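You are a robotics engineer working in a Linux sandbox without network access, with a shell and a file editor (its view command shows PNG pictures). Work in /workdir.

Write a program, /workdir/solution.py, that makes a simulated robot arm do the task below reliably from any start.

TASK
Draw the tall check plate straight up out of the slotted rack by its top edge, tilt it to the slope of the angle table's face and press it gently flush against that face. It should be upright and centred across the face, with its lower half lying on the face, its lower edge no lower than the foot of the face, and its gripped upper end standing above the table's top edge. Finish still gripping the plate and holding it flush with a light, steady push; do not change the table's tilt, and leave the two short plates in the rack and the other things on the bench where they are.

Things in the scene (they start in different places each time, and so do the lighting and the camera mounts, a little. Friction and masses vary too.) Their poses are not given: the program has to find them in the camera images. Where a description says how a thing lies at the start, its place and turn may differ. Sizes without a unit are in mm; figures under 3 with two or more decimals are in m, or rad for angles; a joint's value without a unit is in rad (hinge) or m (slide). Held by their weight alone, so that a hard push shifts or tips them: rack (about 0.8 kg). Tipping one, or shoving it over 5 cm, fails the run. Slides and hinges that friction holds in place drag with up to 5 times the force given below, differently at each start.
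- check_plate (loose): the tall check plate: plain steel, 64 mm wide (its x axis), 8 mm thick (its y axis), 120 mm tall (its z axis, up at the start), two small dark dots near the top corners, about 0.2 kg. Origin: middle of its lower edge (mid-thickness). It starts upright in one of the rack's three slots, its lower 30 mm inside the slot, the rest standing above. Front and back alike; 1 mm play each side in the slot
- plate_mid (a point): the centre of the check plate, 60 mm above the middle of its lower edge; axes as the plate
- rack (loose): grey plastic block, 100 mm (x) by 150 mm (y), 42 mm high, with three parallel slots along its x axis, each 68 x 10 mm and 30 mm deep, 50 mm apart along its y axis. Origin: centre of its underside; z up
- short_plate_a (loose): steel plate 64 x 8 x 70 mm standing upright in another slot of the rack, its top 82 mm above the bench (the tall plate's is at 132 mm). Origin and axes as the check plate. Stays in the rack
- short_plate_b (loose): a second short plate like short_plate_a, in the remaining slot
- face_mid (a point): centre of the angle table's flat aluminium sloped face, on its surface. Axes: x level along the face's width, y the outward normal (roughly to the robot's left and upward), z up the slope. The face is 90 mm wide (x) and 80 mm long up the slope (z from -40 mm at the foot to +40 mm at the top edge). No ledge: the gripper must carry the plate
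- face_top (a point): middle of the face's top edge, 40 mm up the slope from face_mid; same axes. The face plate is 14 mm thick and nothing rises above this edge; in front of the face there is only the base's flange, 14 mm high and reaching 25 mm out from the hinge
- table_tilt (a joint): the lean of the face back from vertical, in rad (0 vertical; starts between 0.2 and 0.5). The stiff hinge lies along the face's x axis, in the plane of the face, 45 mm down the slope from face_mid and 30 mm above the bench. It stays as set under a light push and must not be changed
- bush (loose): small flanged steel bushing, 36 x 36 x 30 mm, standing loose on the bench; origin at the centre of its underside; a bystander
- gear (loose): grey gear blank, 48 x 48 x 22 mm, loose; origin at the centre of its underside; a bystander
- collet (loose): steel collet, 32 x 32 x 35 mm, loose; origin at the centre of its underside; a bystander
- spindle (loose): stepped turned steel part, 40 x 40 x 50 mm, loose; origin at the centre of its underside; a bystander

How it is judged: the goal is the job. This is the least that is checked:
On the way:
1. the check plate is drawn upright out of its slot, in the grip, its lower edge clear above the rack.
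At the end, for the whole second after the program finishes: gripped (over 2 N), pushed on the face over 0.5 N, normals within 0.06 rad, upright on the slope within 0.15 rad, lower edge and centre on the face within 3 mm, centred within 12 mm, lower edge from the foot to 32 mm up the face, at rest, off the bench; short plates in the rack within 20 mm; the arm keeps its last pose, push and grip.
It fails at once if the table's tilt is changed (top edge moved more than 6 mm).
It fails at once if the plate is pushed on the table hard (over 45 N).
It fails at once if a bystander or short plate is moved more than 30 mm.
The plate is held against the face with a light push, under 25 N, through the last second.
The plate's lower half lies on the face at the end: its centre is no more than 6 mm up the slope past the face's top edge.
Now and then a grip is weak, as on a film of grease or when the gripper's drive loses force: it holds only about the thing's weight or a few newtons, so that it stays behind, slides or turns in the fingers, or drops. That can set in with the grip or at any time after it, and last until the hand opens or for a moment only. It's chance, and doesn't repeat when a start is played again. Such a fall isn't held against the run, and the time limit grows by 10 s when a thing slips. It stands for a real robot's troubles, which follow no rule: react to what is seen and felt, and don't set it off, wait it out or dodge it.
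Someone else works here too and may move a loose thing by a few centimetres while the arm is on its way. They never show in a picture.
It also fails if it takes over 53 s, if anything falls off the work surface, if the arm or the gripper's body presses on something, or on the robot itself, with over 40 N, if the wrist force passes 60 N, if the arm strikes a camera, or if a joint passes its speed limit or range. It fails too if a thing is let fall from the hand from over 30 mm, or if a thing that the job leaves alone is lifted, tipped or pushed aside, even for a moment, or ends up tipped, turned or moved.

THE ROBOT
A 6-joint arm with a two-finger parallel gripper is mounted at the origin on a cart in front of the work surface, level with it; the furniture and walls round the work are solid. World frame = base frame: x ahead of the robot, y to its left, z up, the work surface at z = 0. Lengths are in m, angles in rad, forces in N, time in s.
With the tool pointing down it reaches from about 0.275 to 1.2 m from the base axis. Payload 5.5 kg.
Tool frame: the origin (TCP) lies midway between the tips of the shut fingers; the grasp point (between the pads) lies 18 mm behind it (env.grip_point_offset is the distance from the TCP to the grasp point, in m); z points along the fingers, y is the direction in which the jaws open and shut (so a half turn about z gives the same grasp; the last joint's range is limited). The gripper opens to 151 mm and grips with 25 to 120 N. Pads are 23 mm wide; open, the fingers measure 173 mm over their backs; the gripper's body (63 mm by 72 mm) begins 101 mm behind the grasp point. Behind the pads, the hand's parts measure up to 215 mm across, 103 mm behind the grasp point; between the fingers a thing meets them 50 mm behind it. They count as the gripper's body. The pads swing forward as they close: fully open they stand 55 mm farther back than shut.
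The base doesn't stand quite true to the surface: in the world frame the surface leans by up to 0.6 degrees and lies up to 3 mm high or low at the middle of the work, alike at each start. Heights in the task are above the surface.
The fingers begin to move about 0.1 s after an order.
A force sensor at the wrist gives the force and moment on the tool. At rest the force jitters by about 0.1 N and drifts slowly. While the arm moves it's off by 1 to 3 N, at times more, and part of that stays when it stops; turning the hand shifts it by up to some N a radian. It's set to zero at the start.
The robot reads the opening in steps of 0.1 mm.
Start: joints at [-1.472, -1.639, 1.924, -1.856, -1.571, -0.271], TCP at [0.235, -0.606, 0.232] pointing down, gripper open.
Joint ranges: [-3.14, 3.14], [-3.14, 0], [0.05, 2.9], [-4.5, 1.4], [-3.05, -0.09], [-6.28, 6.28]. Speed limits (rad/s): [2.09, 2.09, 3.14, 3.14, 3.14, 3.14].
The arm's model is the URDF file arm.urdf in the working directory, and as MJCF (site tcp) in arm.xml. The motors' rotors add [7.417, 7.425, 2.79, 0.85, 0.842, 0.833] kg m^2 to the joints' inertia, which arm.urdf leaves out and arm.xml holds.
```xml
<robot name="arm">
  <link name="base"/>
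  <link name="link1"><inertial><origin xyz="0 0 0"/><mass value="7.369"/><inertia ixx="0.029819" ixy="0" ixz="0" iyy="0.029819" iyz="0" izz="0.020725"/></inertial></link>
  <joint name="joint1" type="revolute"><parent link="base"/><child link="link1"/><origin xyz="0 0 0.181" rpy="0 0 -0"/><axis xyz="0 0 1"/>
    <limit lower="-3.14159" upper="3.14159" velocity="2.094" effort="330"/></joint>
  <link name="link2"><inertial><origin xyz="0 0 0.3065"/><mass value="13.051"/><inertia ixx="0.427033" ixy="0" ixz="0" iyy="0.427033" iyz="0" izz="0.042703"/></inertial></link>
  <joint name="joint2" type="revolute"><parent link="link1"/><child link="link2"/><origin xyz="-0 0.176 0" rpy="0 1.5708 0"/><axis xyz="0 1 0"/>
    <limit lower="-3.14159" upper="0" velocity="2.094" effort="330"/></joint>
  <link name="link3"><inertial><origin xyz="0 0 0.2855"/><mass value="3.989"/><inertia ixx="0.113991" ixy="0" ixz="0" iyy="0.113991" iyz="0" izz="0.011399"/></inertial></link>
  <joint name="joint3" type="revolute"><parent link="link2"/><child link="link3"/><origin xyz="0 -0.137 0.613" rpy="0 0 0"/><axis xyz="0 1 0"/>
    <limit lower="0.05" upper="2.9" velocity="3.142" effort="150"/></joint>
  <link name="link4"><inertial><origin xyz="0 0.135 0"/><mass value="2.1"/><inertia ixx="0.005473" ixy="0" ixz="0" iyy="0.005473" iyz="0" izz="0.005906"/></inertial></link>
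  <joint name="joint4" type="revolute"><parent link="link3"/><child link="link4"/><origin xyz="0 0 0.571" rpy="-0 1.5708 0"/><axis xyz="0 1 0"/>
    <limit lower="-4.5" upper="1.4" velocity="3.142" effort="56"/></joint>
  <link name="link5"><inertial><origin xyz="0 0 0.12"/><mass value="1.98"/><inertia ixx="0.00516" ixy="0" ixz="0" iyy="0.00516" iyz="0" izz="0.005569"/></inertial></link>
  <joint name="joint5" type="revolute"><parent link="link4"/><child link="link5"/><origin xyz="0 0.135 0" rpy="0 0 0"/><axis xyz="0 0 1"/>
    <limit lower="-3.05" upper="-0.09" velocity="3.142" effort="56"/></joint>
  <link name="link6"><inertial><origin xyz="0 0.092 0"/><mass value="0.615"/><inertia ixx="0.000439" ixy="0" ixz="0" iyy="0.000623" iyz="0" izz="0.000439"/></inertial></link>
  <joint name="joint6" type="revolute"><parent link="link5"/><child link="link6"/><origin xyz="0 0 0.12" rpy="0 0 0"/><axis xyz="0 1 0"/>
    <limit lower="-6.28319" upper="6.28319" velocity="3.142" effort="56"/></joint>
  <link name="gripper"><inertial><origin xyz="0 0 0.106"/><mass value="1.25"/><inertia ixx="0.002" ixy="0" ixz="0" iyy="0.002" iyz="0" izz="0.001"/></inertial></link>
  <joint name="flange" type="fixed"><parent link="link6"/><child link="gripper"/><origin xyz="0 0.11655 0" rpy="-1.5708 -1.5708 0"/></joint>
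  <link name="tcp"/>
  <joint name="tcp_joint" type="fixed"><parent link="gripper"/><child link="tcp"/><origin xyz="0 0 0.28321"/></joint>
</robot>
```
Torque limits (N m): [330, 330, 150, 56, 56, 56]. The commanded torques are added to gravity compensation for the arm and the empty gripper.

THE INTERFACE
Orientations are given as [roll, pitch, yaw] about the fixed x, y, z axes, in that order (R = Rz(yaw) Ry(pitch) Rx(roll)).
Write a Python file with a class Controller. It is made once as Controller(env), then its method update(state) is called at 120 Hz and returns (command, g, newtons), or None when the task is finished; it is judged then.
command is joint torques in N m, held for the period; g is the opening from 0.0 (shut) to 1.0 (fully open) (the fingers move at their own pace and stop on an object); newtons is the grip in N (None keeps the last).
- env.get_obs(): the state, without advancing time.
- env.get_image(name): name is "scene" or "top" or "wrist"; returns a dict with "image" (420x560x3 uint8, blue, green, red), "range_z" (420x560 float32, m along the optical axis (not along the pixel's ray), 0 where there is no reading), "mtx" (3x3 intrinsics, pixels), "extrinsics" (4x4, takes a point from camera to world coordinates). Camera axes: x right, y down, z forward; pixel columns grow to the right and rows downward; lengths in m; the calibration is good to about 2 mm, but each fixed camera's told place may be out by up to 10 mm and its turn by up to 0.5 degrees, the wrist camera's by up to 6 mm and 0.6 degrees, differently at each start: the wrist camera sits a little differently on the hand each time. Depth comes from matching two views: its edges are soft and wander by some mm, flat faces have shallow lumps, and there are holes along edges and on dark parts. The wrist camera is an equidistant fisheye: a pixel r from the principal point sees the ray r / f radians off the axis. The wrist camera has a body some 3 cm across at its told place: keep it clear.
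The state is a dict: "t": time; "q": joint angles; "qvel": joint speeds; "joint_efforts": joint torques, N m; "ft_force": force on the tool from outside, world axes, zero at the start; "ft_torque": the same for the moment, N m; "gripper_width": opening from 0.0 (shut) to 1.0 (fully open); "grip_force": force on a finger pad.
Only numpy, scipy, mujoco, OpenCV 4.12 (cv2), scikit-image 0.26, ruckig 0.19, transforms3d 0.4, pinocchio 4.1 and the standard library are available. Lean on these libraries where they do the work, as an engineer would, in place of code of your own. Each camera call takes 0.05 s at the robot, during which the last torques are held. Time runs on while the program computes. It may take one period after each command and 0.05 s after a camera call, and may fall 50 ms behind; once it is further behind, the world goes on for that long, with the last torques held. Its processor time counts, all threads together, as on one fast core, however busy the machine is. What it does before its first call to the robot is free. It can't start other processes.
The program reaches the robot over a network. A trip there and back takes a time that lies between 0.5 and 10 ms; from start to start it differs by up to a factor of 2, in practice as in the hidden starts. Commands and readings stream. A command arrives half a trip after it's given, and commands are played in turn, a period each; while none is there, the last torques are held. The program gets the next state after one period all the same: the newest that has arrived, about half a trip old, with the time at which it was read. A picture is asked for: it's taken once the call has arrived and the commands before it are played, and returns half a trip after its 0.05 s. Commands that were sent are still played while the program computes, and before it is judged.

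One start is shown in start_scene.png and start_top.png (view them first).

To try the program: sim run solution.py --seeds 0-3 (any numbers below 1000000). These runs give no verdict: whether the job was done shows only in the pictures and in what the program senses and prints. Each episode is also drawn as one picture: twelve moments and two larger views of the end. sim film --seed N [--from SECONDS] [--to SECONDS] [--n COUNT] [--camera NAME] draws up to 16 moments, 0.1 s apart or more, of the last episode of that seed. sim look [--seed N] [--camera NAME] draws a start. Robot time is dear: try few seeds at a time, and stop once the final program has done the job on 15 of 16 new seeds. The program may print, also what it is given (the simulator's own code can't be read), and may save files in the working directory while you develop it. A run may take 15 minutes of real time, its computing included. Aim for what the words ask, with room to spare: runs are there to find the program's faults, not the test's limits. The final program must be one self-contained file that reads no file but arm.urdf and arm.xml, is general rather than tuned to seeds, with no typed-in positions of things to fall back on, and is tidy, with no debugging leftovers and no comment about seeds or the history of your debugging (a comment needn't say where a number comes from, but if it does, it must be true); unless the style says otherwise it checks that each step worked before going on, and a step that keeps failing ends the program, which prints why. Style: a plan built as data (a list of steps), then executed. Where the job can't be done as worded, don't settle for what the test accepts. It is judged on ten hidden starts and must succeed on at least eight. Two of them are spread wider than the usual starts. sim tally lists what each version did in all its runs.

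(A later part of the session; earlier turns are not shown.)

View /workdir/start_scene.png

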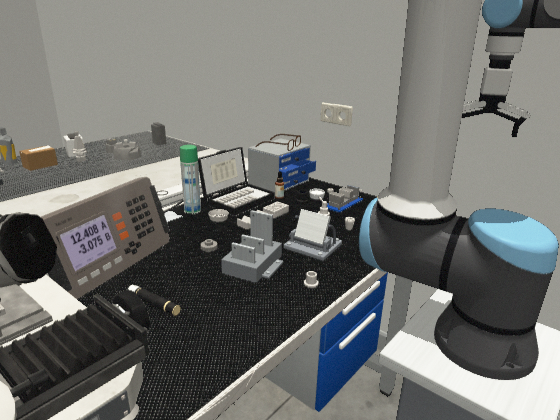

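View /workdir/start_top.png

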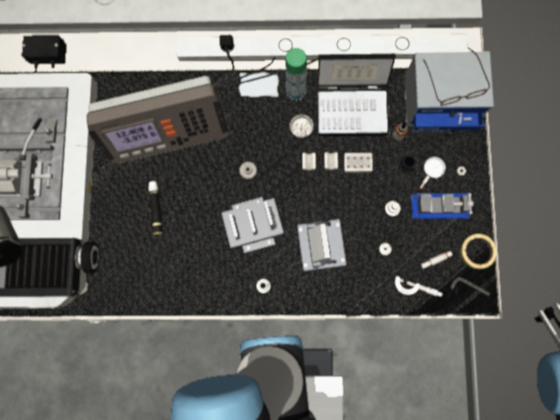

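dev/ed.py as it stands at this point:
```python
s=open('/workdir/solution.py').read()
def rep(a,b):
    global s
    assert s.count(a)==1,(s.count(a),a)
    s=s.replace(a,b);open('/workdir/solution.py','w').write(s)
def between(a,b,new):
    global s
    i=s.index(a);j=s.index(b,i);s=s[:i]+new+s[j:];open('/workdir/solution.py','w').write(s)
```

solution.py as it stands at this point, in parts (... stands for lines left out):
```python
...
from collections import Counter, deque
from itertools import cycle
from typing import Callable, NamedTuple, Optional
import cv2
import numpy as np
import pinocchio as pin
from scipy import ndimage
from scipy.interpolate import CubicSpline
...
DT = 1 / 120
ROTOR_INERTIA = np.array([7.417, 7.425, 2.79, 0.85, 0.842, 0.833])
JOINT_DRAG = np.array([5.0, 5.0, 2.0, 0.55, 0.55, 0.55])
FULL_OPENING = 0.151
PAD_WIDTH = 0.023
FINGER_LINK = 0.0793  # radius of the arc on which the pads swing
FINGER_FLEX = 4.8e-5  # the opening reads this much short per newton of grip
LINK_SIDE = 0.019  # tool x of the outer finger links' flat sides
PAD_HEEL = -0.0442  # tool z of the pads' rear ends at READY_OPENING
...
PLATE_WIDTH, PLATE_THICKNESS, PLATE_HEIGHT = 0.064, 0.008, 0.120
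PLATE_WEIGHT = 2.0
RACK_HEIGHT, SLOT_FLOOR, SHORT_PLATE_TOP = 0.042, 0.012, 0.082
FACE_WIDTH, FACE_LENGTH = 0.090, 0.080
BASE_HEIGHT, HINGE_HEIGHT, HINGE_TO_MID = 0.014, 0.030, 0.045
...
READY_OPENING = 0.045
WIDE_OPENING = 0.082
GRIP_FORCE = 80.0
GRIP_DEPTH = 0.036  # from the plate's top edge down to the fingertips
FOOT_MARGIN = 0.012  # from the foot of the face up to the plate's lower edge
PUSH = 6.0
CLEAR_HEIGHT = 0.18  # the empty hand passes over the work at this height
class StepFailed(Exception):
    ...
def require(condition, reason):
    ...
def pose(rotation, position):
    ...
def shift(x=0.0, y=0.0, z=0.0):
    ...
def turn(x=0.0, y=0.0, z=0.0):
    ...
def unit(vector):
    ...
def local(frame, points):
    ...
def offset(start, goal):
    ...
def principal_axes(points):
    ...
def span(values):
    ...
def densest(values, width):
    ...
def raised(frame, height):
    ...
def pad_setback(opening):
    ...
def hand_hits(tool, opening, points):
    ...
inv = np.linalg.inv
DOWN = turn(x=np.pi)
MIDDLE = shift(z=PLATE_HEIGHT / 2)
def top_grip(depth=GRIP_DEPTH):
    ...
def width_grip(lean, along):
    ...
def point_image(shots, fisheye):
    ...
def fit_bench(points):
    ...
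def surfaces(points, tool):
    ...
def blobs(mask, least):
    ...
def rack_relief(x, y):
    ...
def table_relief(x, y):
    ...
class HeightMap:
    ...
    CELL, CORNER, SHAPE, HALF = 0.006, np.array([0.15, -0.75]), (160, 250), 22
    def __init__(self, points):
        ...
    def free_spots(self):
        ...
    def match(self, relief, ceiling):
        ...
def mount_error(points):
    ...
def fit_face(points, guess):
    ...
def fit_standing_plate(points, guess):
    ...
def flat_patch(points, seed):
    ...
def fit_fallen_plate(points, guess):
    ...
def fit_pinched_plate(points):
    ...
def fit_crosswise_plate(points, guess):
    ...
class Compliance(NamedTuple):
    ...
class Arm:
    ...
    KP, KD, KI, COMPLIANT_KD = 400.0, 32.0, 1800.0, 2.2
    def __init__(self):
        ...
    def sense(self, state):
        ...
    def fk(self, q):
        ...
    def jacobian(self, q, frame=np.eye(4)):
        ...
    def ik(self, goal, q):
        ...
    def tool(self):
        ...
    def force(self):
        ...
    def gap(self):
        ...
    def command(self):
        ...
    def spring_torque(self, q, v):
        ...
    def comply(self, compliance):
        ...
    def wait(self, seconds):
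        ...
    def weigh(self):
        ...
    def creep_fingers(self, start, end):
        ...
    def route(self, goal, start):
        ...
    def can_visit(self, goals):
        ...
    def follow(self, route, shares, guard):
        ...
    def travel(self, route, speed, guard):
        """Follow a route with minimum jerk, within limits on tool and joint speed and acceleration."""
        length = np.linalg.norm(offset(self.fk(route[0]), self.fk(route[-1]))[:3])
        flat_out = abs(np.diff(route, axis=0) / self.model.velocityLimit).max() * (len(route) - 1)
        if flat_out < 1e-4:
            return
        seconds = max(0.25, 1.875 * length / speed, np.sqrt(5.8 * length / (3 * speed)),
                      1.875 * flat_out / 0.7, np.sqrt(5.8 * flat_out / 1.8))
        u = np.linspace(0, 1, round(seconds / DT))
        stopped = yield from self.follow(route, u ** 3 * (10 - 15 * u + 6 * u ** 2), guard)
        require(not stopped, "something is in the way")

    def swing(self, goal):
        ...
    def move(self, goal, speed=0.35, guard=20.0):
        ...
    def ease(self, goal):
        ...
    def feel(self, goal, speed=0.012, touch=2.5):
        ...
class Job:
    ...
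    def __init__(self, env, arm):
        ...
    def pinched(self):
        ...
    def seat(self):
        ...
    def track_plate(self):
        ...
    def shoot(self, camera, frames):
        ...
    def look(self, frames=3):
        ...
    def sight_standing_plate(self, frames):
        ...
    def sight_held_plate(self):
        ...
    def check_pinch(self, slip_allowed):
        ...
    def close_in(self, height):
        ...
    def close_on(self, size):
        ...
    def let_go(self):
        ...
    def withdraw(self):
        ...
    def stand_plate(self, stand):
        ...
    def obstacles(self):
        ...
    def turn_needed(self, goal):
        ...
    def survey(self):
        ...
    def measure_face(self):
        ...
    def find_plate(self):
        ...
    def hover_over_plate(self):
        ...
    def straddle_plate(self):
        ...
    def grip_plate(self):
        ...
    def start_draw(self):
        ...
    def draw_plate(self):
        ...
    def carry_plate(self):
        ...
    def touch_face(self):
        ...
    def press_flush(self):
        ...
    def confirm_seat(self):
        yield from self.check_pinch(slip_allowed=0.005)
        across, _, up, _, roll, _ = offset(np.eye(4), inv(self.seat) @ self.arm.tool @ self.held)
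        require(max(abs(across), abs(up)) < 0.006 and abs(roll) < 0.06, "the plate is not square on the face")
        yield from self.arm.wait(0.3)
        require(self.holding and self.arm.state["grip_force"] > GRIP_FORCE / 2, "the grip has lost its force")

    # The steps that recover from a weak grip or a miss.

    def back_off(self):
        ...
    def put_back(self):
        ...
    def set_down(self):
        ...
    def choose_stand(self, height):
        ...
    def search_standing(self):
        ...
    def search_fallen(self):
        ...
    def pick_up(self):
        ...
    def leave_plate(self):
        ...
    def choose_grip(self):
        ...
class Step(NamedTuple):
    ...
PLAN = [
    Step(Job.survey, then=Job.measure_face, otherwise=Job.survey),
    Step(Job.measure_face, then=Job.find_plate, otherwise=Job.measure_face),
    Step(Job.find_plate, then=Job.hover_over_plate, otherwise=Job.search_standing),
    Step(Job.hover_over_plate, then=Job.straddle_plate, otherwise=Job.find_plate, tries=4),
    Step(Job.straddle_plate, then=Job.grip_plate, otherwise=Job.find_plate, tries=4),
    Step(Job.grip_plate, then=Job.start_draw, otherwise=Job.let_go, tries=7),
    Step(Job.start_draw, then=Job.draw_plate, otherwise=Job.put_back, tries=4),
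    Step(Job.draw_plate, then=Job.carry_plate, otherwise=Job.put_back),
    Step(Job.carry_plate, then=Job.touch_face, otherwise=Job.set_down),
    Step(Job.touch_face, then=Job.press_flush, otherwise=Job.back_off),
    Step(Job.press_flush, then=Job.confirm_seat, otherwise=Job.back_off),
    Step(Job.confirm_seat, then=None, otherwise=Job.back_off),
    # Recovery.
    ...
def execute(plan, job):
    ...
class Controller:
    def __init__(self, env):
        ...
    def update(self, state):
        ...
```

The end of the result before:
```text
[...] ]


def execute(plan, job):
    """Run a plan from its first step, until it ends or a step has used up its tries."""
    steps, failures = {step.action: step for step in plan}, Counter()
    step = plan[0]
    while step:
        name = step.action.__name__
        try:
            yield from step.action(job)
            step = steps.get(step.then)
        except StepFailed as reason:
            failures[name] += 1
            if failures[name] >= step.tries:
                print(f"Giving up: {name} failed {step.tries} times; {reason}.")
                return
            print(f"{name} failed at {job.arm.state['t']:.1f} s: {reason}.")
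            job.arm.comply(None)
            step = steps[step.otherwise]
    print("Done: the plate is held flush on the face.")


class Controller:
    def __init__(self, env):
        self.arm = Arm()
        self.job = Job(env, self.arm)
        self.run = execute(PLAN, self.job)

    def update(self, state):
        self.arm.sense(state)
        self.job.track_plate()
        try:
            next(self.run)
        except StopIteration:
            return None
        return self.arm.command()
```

```bash
cd /workdir; PYTHONPATH=dev python - <<'E'
from ed import *
rep('''        require(self.holding and self.arm.state["grip_force"] > GRIP_FORCE / 2, "the grip has lost its force")
''','''        require(self.holding and self.arm.state["grip_force"] > GRIP_FORCE / 2, "the grip has lost its force")
        print(f"The plate is {abs(across) * 1000:.1f} mm off centre and {abs(roll):.3f} rad off upright, "
              f"its lower edge {(FOOT_MARGIN + up) * 1000:.0f} mm up the face.")
''')
rep("* (len(route) - 1)\n","* (len(route) - 1)  # seconds\n")
E
sim run solution.py --seeds 100-107
```

```text
seed 100: ran (24.83 s, 0.12 s of it while the program computed)
  peaks (forces smoothed over 0.04 s; joint_speed as a share of its limit): {'wrist_N': 8.6, 'joint_speed': 0.7}
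  printed:
    grip_plate failed at 9.5 s: the grip is weak.
    The plate is 0.2 mm off centre and 0.000 rad off upright, its lower edge 12 mm up the face.
    Done: the plate is held flush on the face.
seed 101: ran (30.18 s, 0.12 s of it while the program computed)
  peaks (forces smoothed over 0.04 s; joint_speed as a share of its limit): {'wrist_N': 6.12, 'joint_speed': 0.7}
  printed:
    start_draw failed at 9.9 s: the grip has lost its force.
    grip_plate failed at 15.3 s: the grip is weak.
    The plate is 0.5 mm off centre and 0.005 rad off upright, its lower edge 12 mm up the face.
    Done: the plate is held flush on the face.
seed 102: ran (20.98 s, 0.13 s of it while the program computed)
  peaks (forces smoothed over 0.04 s; joint_speed as a share of its limit): {'wrist_N': 6.14, 'joint_speed': 0.7}
  printed:
    The plate is 0.7 mm off centre and 0.005 rad off upright, its lower edge 12 mm up the face.
    Done: the plate is held flush on the face.
seed 103: ran (22.17 s, 0.14 s of it while the program computed)
  peaks (forces smoothed over 0.04 s; joint_speed as a share of its limit): {'wrist_N': 5.88, 'joint_speed': 0.7}
  printed:
    The plate is 0.0 mm off centre and 0.000 rad off upright, its lower edge 12 mm up the face.
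    Done: the plate is held flush on the face.
seed 104: ran (21.02 s, 0.14 s of it while the program computed)
  peaks (forces smoothed over 0.04 s; joint_speed as a share of its limit): {'wrist_N': 6.23, 'joint_speed': 0.7}
  printed:
    The plate is 0.4 mm off centre and 0.005 rad off upright, its lower edge 12 mm up the face.
    Done: the plate is held flush on the face.
seed 105: ran (21.42 s, 0.12 s of it while the program computed)
  peaks (forces smoothed over 0.04 s; joint_speed as a share of its limit): {'wrist_N': 5.95, 'joint_speed': 0.7}
  printed:
    The plate is 1.0 mm off centre and 0.010 rad off upright, its lower edge 12 mm up the face.
    Done: the plate is held flush on the face.
seed 106: ran (22.83 s, 0.12 s of it while the program computed)
  peaks (forces smoothed over 0.04 s; joint_speed as a share of its limit): {'wrist_N': 6.29, 'joint_speed': 0.7}
  printed:
    The plate is 0.9 mm off centre and 0.015 rad off upright, its lower edge 12 mm up the face.
    Done: the plate is held flush on the face.
seed 107: ran (21.35 s, 0.15 s of it while the program computed)
  peaks (forces smoothed over 0.04 s; joint_speed as a share of its limit): {'wrist_N': 5.99, 'joint_speed': 0.7}
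  printed:
    The plate is 0.5 mm off centre and 0.005 rad off upright, its lower edge 12 mm up the face.
    Done: the plate is held flush on the face.
seed 100 drawn, picture: /workdir/pics/film_44_100.png
seed 101 drawn, picture: /workdir/pics/film_44_101.png
seed 102 drawn, picture: /workdir/pics/film_44_102.png
seed 103 drawn, picture: /workdir/pics/film_44_103.png
seed 104 drawn, picture: /workdir/pics/film_44_104.png
seed 105 drawn, picture: /workdir/pics/film_44_105.png
seed 106 drawn, picture: /workdir/pics/film_44_106.png
seed 107 drawn, picture: /workdir/pics/film_44_107.png
8 run
```

```bash
cd /workdir; sim run solution.py --seeds 108-115 | grep -v drawn; sim tally | tail -12; python - <<'E'
import cv2,glob,numpy as np
t=[]
for s in range(100,116):
    im=cv2.imread(sorted(glob.glob(f'pics/film_*_{s}.png'))[-1])
    a=cv2.resize(im[820:970,250:390],(240,257),interpolation=2);b=cv2.resize(im[530:630,1010:1110],(257,257),interpolation=2)
    x=np.hstack([a,b]);cv2.putText(x,str(s),(3,18),0,.6,(0,255,255),2);t.append(x)
cv2.imwrite('dev/a.png',np.vstack([np.hstack(t[i:i+4]) for i in range(0,16,4)]))
E
```

View /workdir/dev/a.png

```text
seed 108: ran (20.72 s, 0.12 s of it while the program computed)
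  peaks (forces smoothed over 0.04 s; joint_speed as a share of its limit): {'wrist_N': 6.28, 'joint_speed': 0.7}
  printed:
    The plate is 0.4 mm off centre and 0.005 rad off upright, its lower edge 12 mm up the face.
    Done: the plate is held flush on the face.
seed 109: ran (21.55 s, 0.13 s of it while the program computed)
  peaks (forces smoothed over 0.04 s; joint_speed as a share of its limit): {'wrist_N': 6.22, 'joint_speed': 0.7}
  printed:
    The plate is 1.4 mm off centre and 0.010 rad off upright, its lower edge 12 mm up the face.
    Done: the plate is held flush on the face.
seed 110: ran (21.48 s, 0.12 s of it while the program computed)
  peaks (forces smoothed over 0.04 s; joint_speed as a share of its limit): {'wrist_N': 5.86, 'joint_speed': 0.7}
  printed:
    The plate is 0.1 mm off centre and 0.005 rad off upright, its lower edge 12 mm up the face.
    Done: the plate is held flush on the face.
seed 111: ran (20.89 s, 0.12 s of it while the program computed)
  peaks (forces smoothed over 0.04 s; joint_speed as a share of its limit): {'wrist_N': 6.0, 'joint_speed': 0.7}
  printed:
    The plate is 1.0 mm off centre and 0.010 rad off upright, its lower edge 12 mm up the face.
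    Done: the plate is held flush on the face.
seed 112: ran (20.43 s, 0.13 s of it while the program computed)
  peaks (forces smoothed over 0.04 s; joint_speed as a share of its limit): {'wrist_N': 6.25, 'joint_speed': 0.7}
  printed:
    The plate is 0.5 mm off centre and 0.005 rad off upright, its lower edge 12 mm up the face.
    Done: the plate is held flush on the face.
seed 113: ran (20.73 s, 0.12 s of it while the program computed)
  peaks (forces smoothed over 0.04 s; joint_speed as a share of its limit): {'wrist_N': 6.28, 'joint_speed': 0.7}
  printed:
    The plate is 0.2 mm off centre and 0.000 rad off upright, its lower edge 12 mm up the face.
    Done: the plate is held flush on the face.
seed 114: ran (19.89 s, 0.12 s of it while the program computed)
  peaks (forces smoothed over 0.04 s; joint_speed as a share of its limit): {'wrist_N': 6.16, 'joint_speed': 0.7}
  printed:
    The plate is 0.4 mm off centre and 0.005 rad off upright, its lower edge 12 mm up the face.
    Done: the plate is held flush on the face.
seed 115: ran (20.38 s, 0.12 s of it while the program computed)
  peaks (forces smoothed over 0.04 s; joint_speed as a share of its limit): {'wrist_N': 6.13, 'joint_speed': 0.7}
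  printed:
    The plate is 0.4 mm off centre and 0.005 rad off upright, its lower edge 12 mm up the face.
    Done: the plate is held flush on the face.
8 run
version 5, dev/prog.py: 8 runs, on seeds 8-15; peak wrist force 6 N, highest fall 0 mm, largest shift of a thing to be left alone 0 mm
version 6, dev/prog.py: 2 runs, on seeds 16-17; peak wrist force 33 N, highest fall 88 mm, largest shift of a thing to be left alone 0 mm
version 7, dev/prog.py: 1 runs, on seeds 18; peak wrist force 9 N, highest fall 0 mm, largest shift of a thing to be left alone 0 mm
version 8, dev/prog.py: 1 runs, on seeds 19; peak wrist force 6 N, highest fall 12 mm, largest shift of a thing to be left alone 0 mm
version 9, dev/prog.py: 1 runs, on seeds 17; peak wrist force 28 N, highest fall 87 mm, largest shift of a thing to be left alone 0 mm
version 10, dev/prog.py: 2 runs, on seeds 20-21; peak wrist force 6 N, highest fall 56 mm, largest shift of a thing to be left alone 0 mm
version 11, dev/prog.py: 2 runs, on seeds 22-23; peak wrist force 8 N, highest fall 8 mm, largest shift of a thing to be left alone 0 mm
version 12, dev/prog.py: 1 runs, on seeds 20; peak wrist force 6 N, highest fall 0 mm, largest shift of a thing to be left alone 0 mm
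version 13, dev/prog.py: 1 runs, on seeds 17; peak wrist force 28 N, highest fall 89 mm, largest shift of a thing to be left alone 0 mm
version 14, dev/prog.py: 1 runs, on seeds 21; peak wrist force 6 N, highest fall 56 mm, largest shift of a thing to be left alone 0 mm
version 15, dev/prog.py: 2 runs, on seeds 24-25; peak wrist force 12 N, highest fall 79 mm, largest shift of a thing to be left alone 6 mm
version 16, solution.py as it stands: 16 runs, on seeds 100-115; peak wrist force 9 N, highest fall 0 mm, largest shift of a thing to be left alone 1 mm
```

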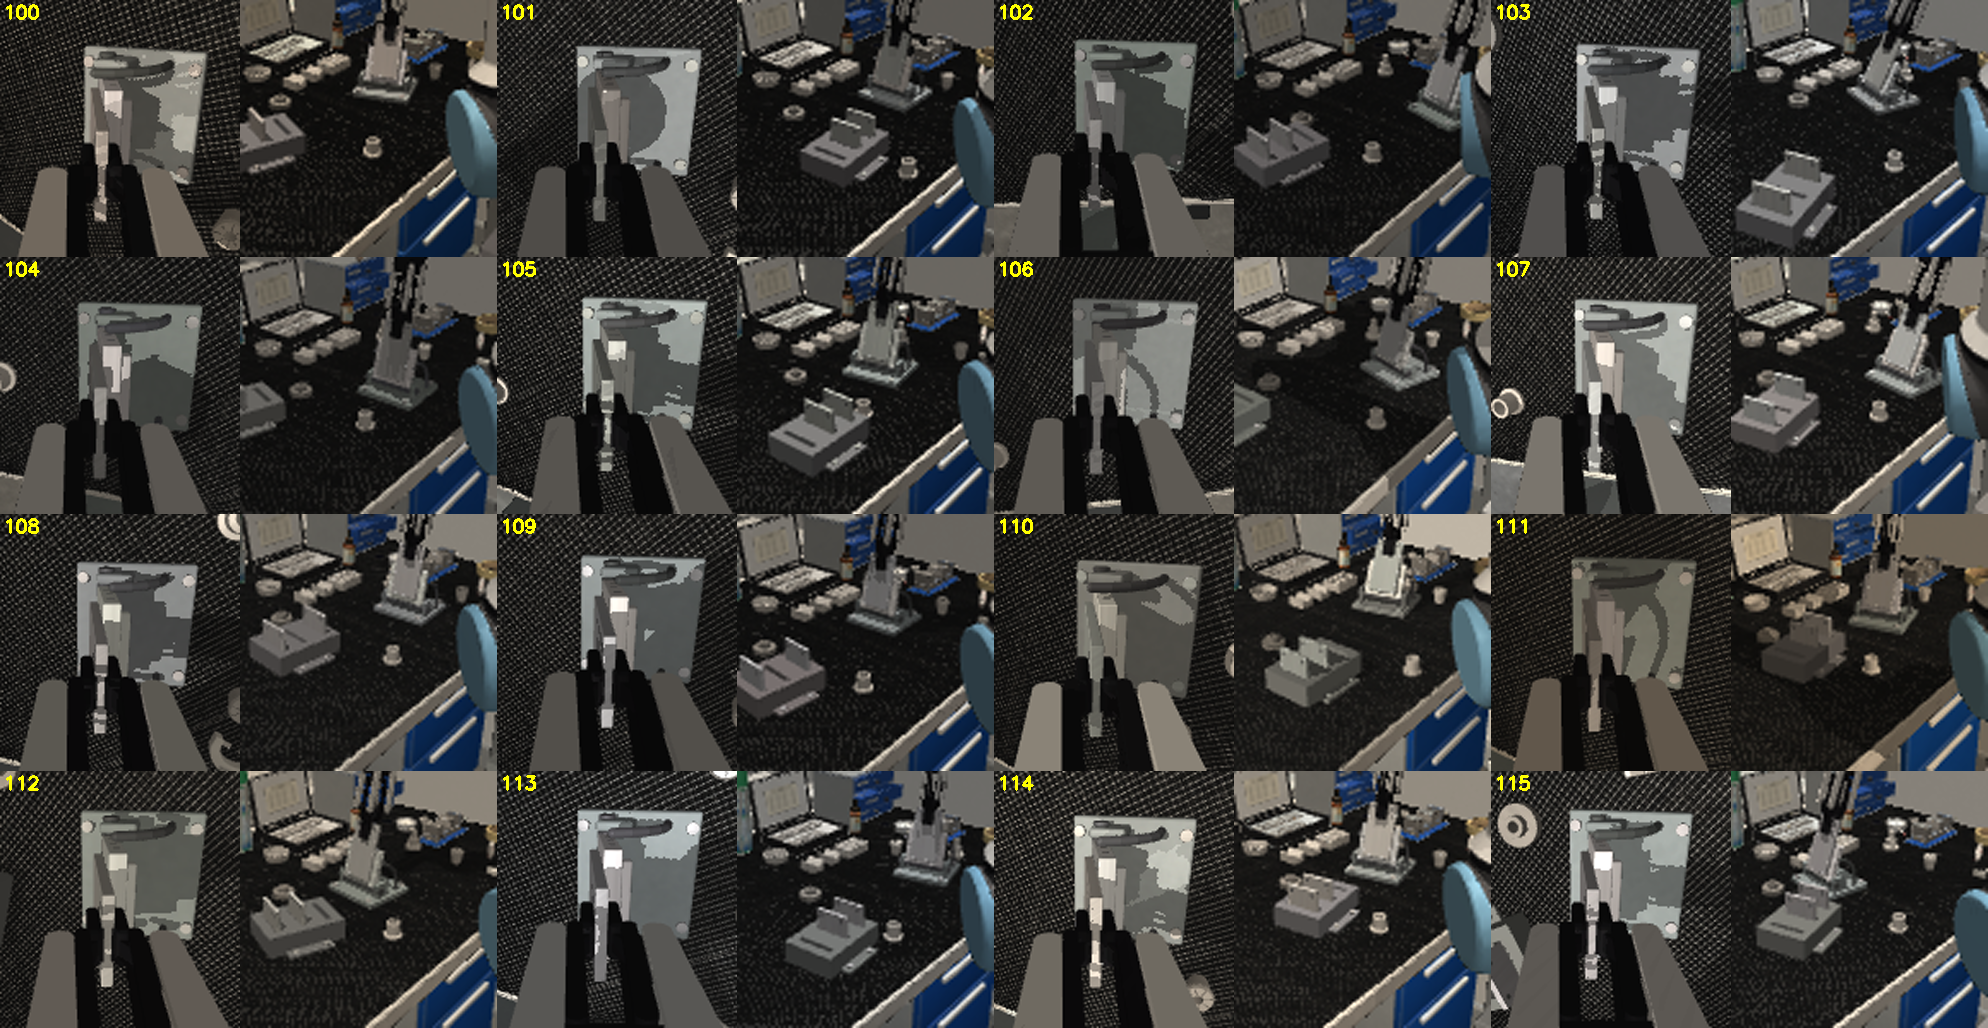

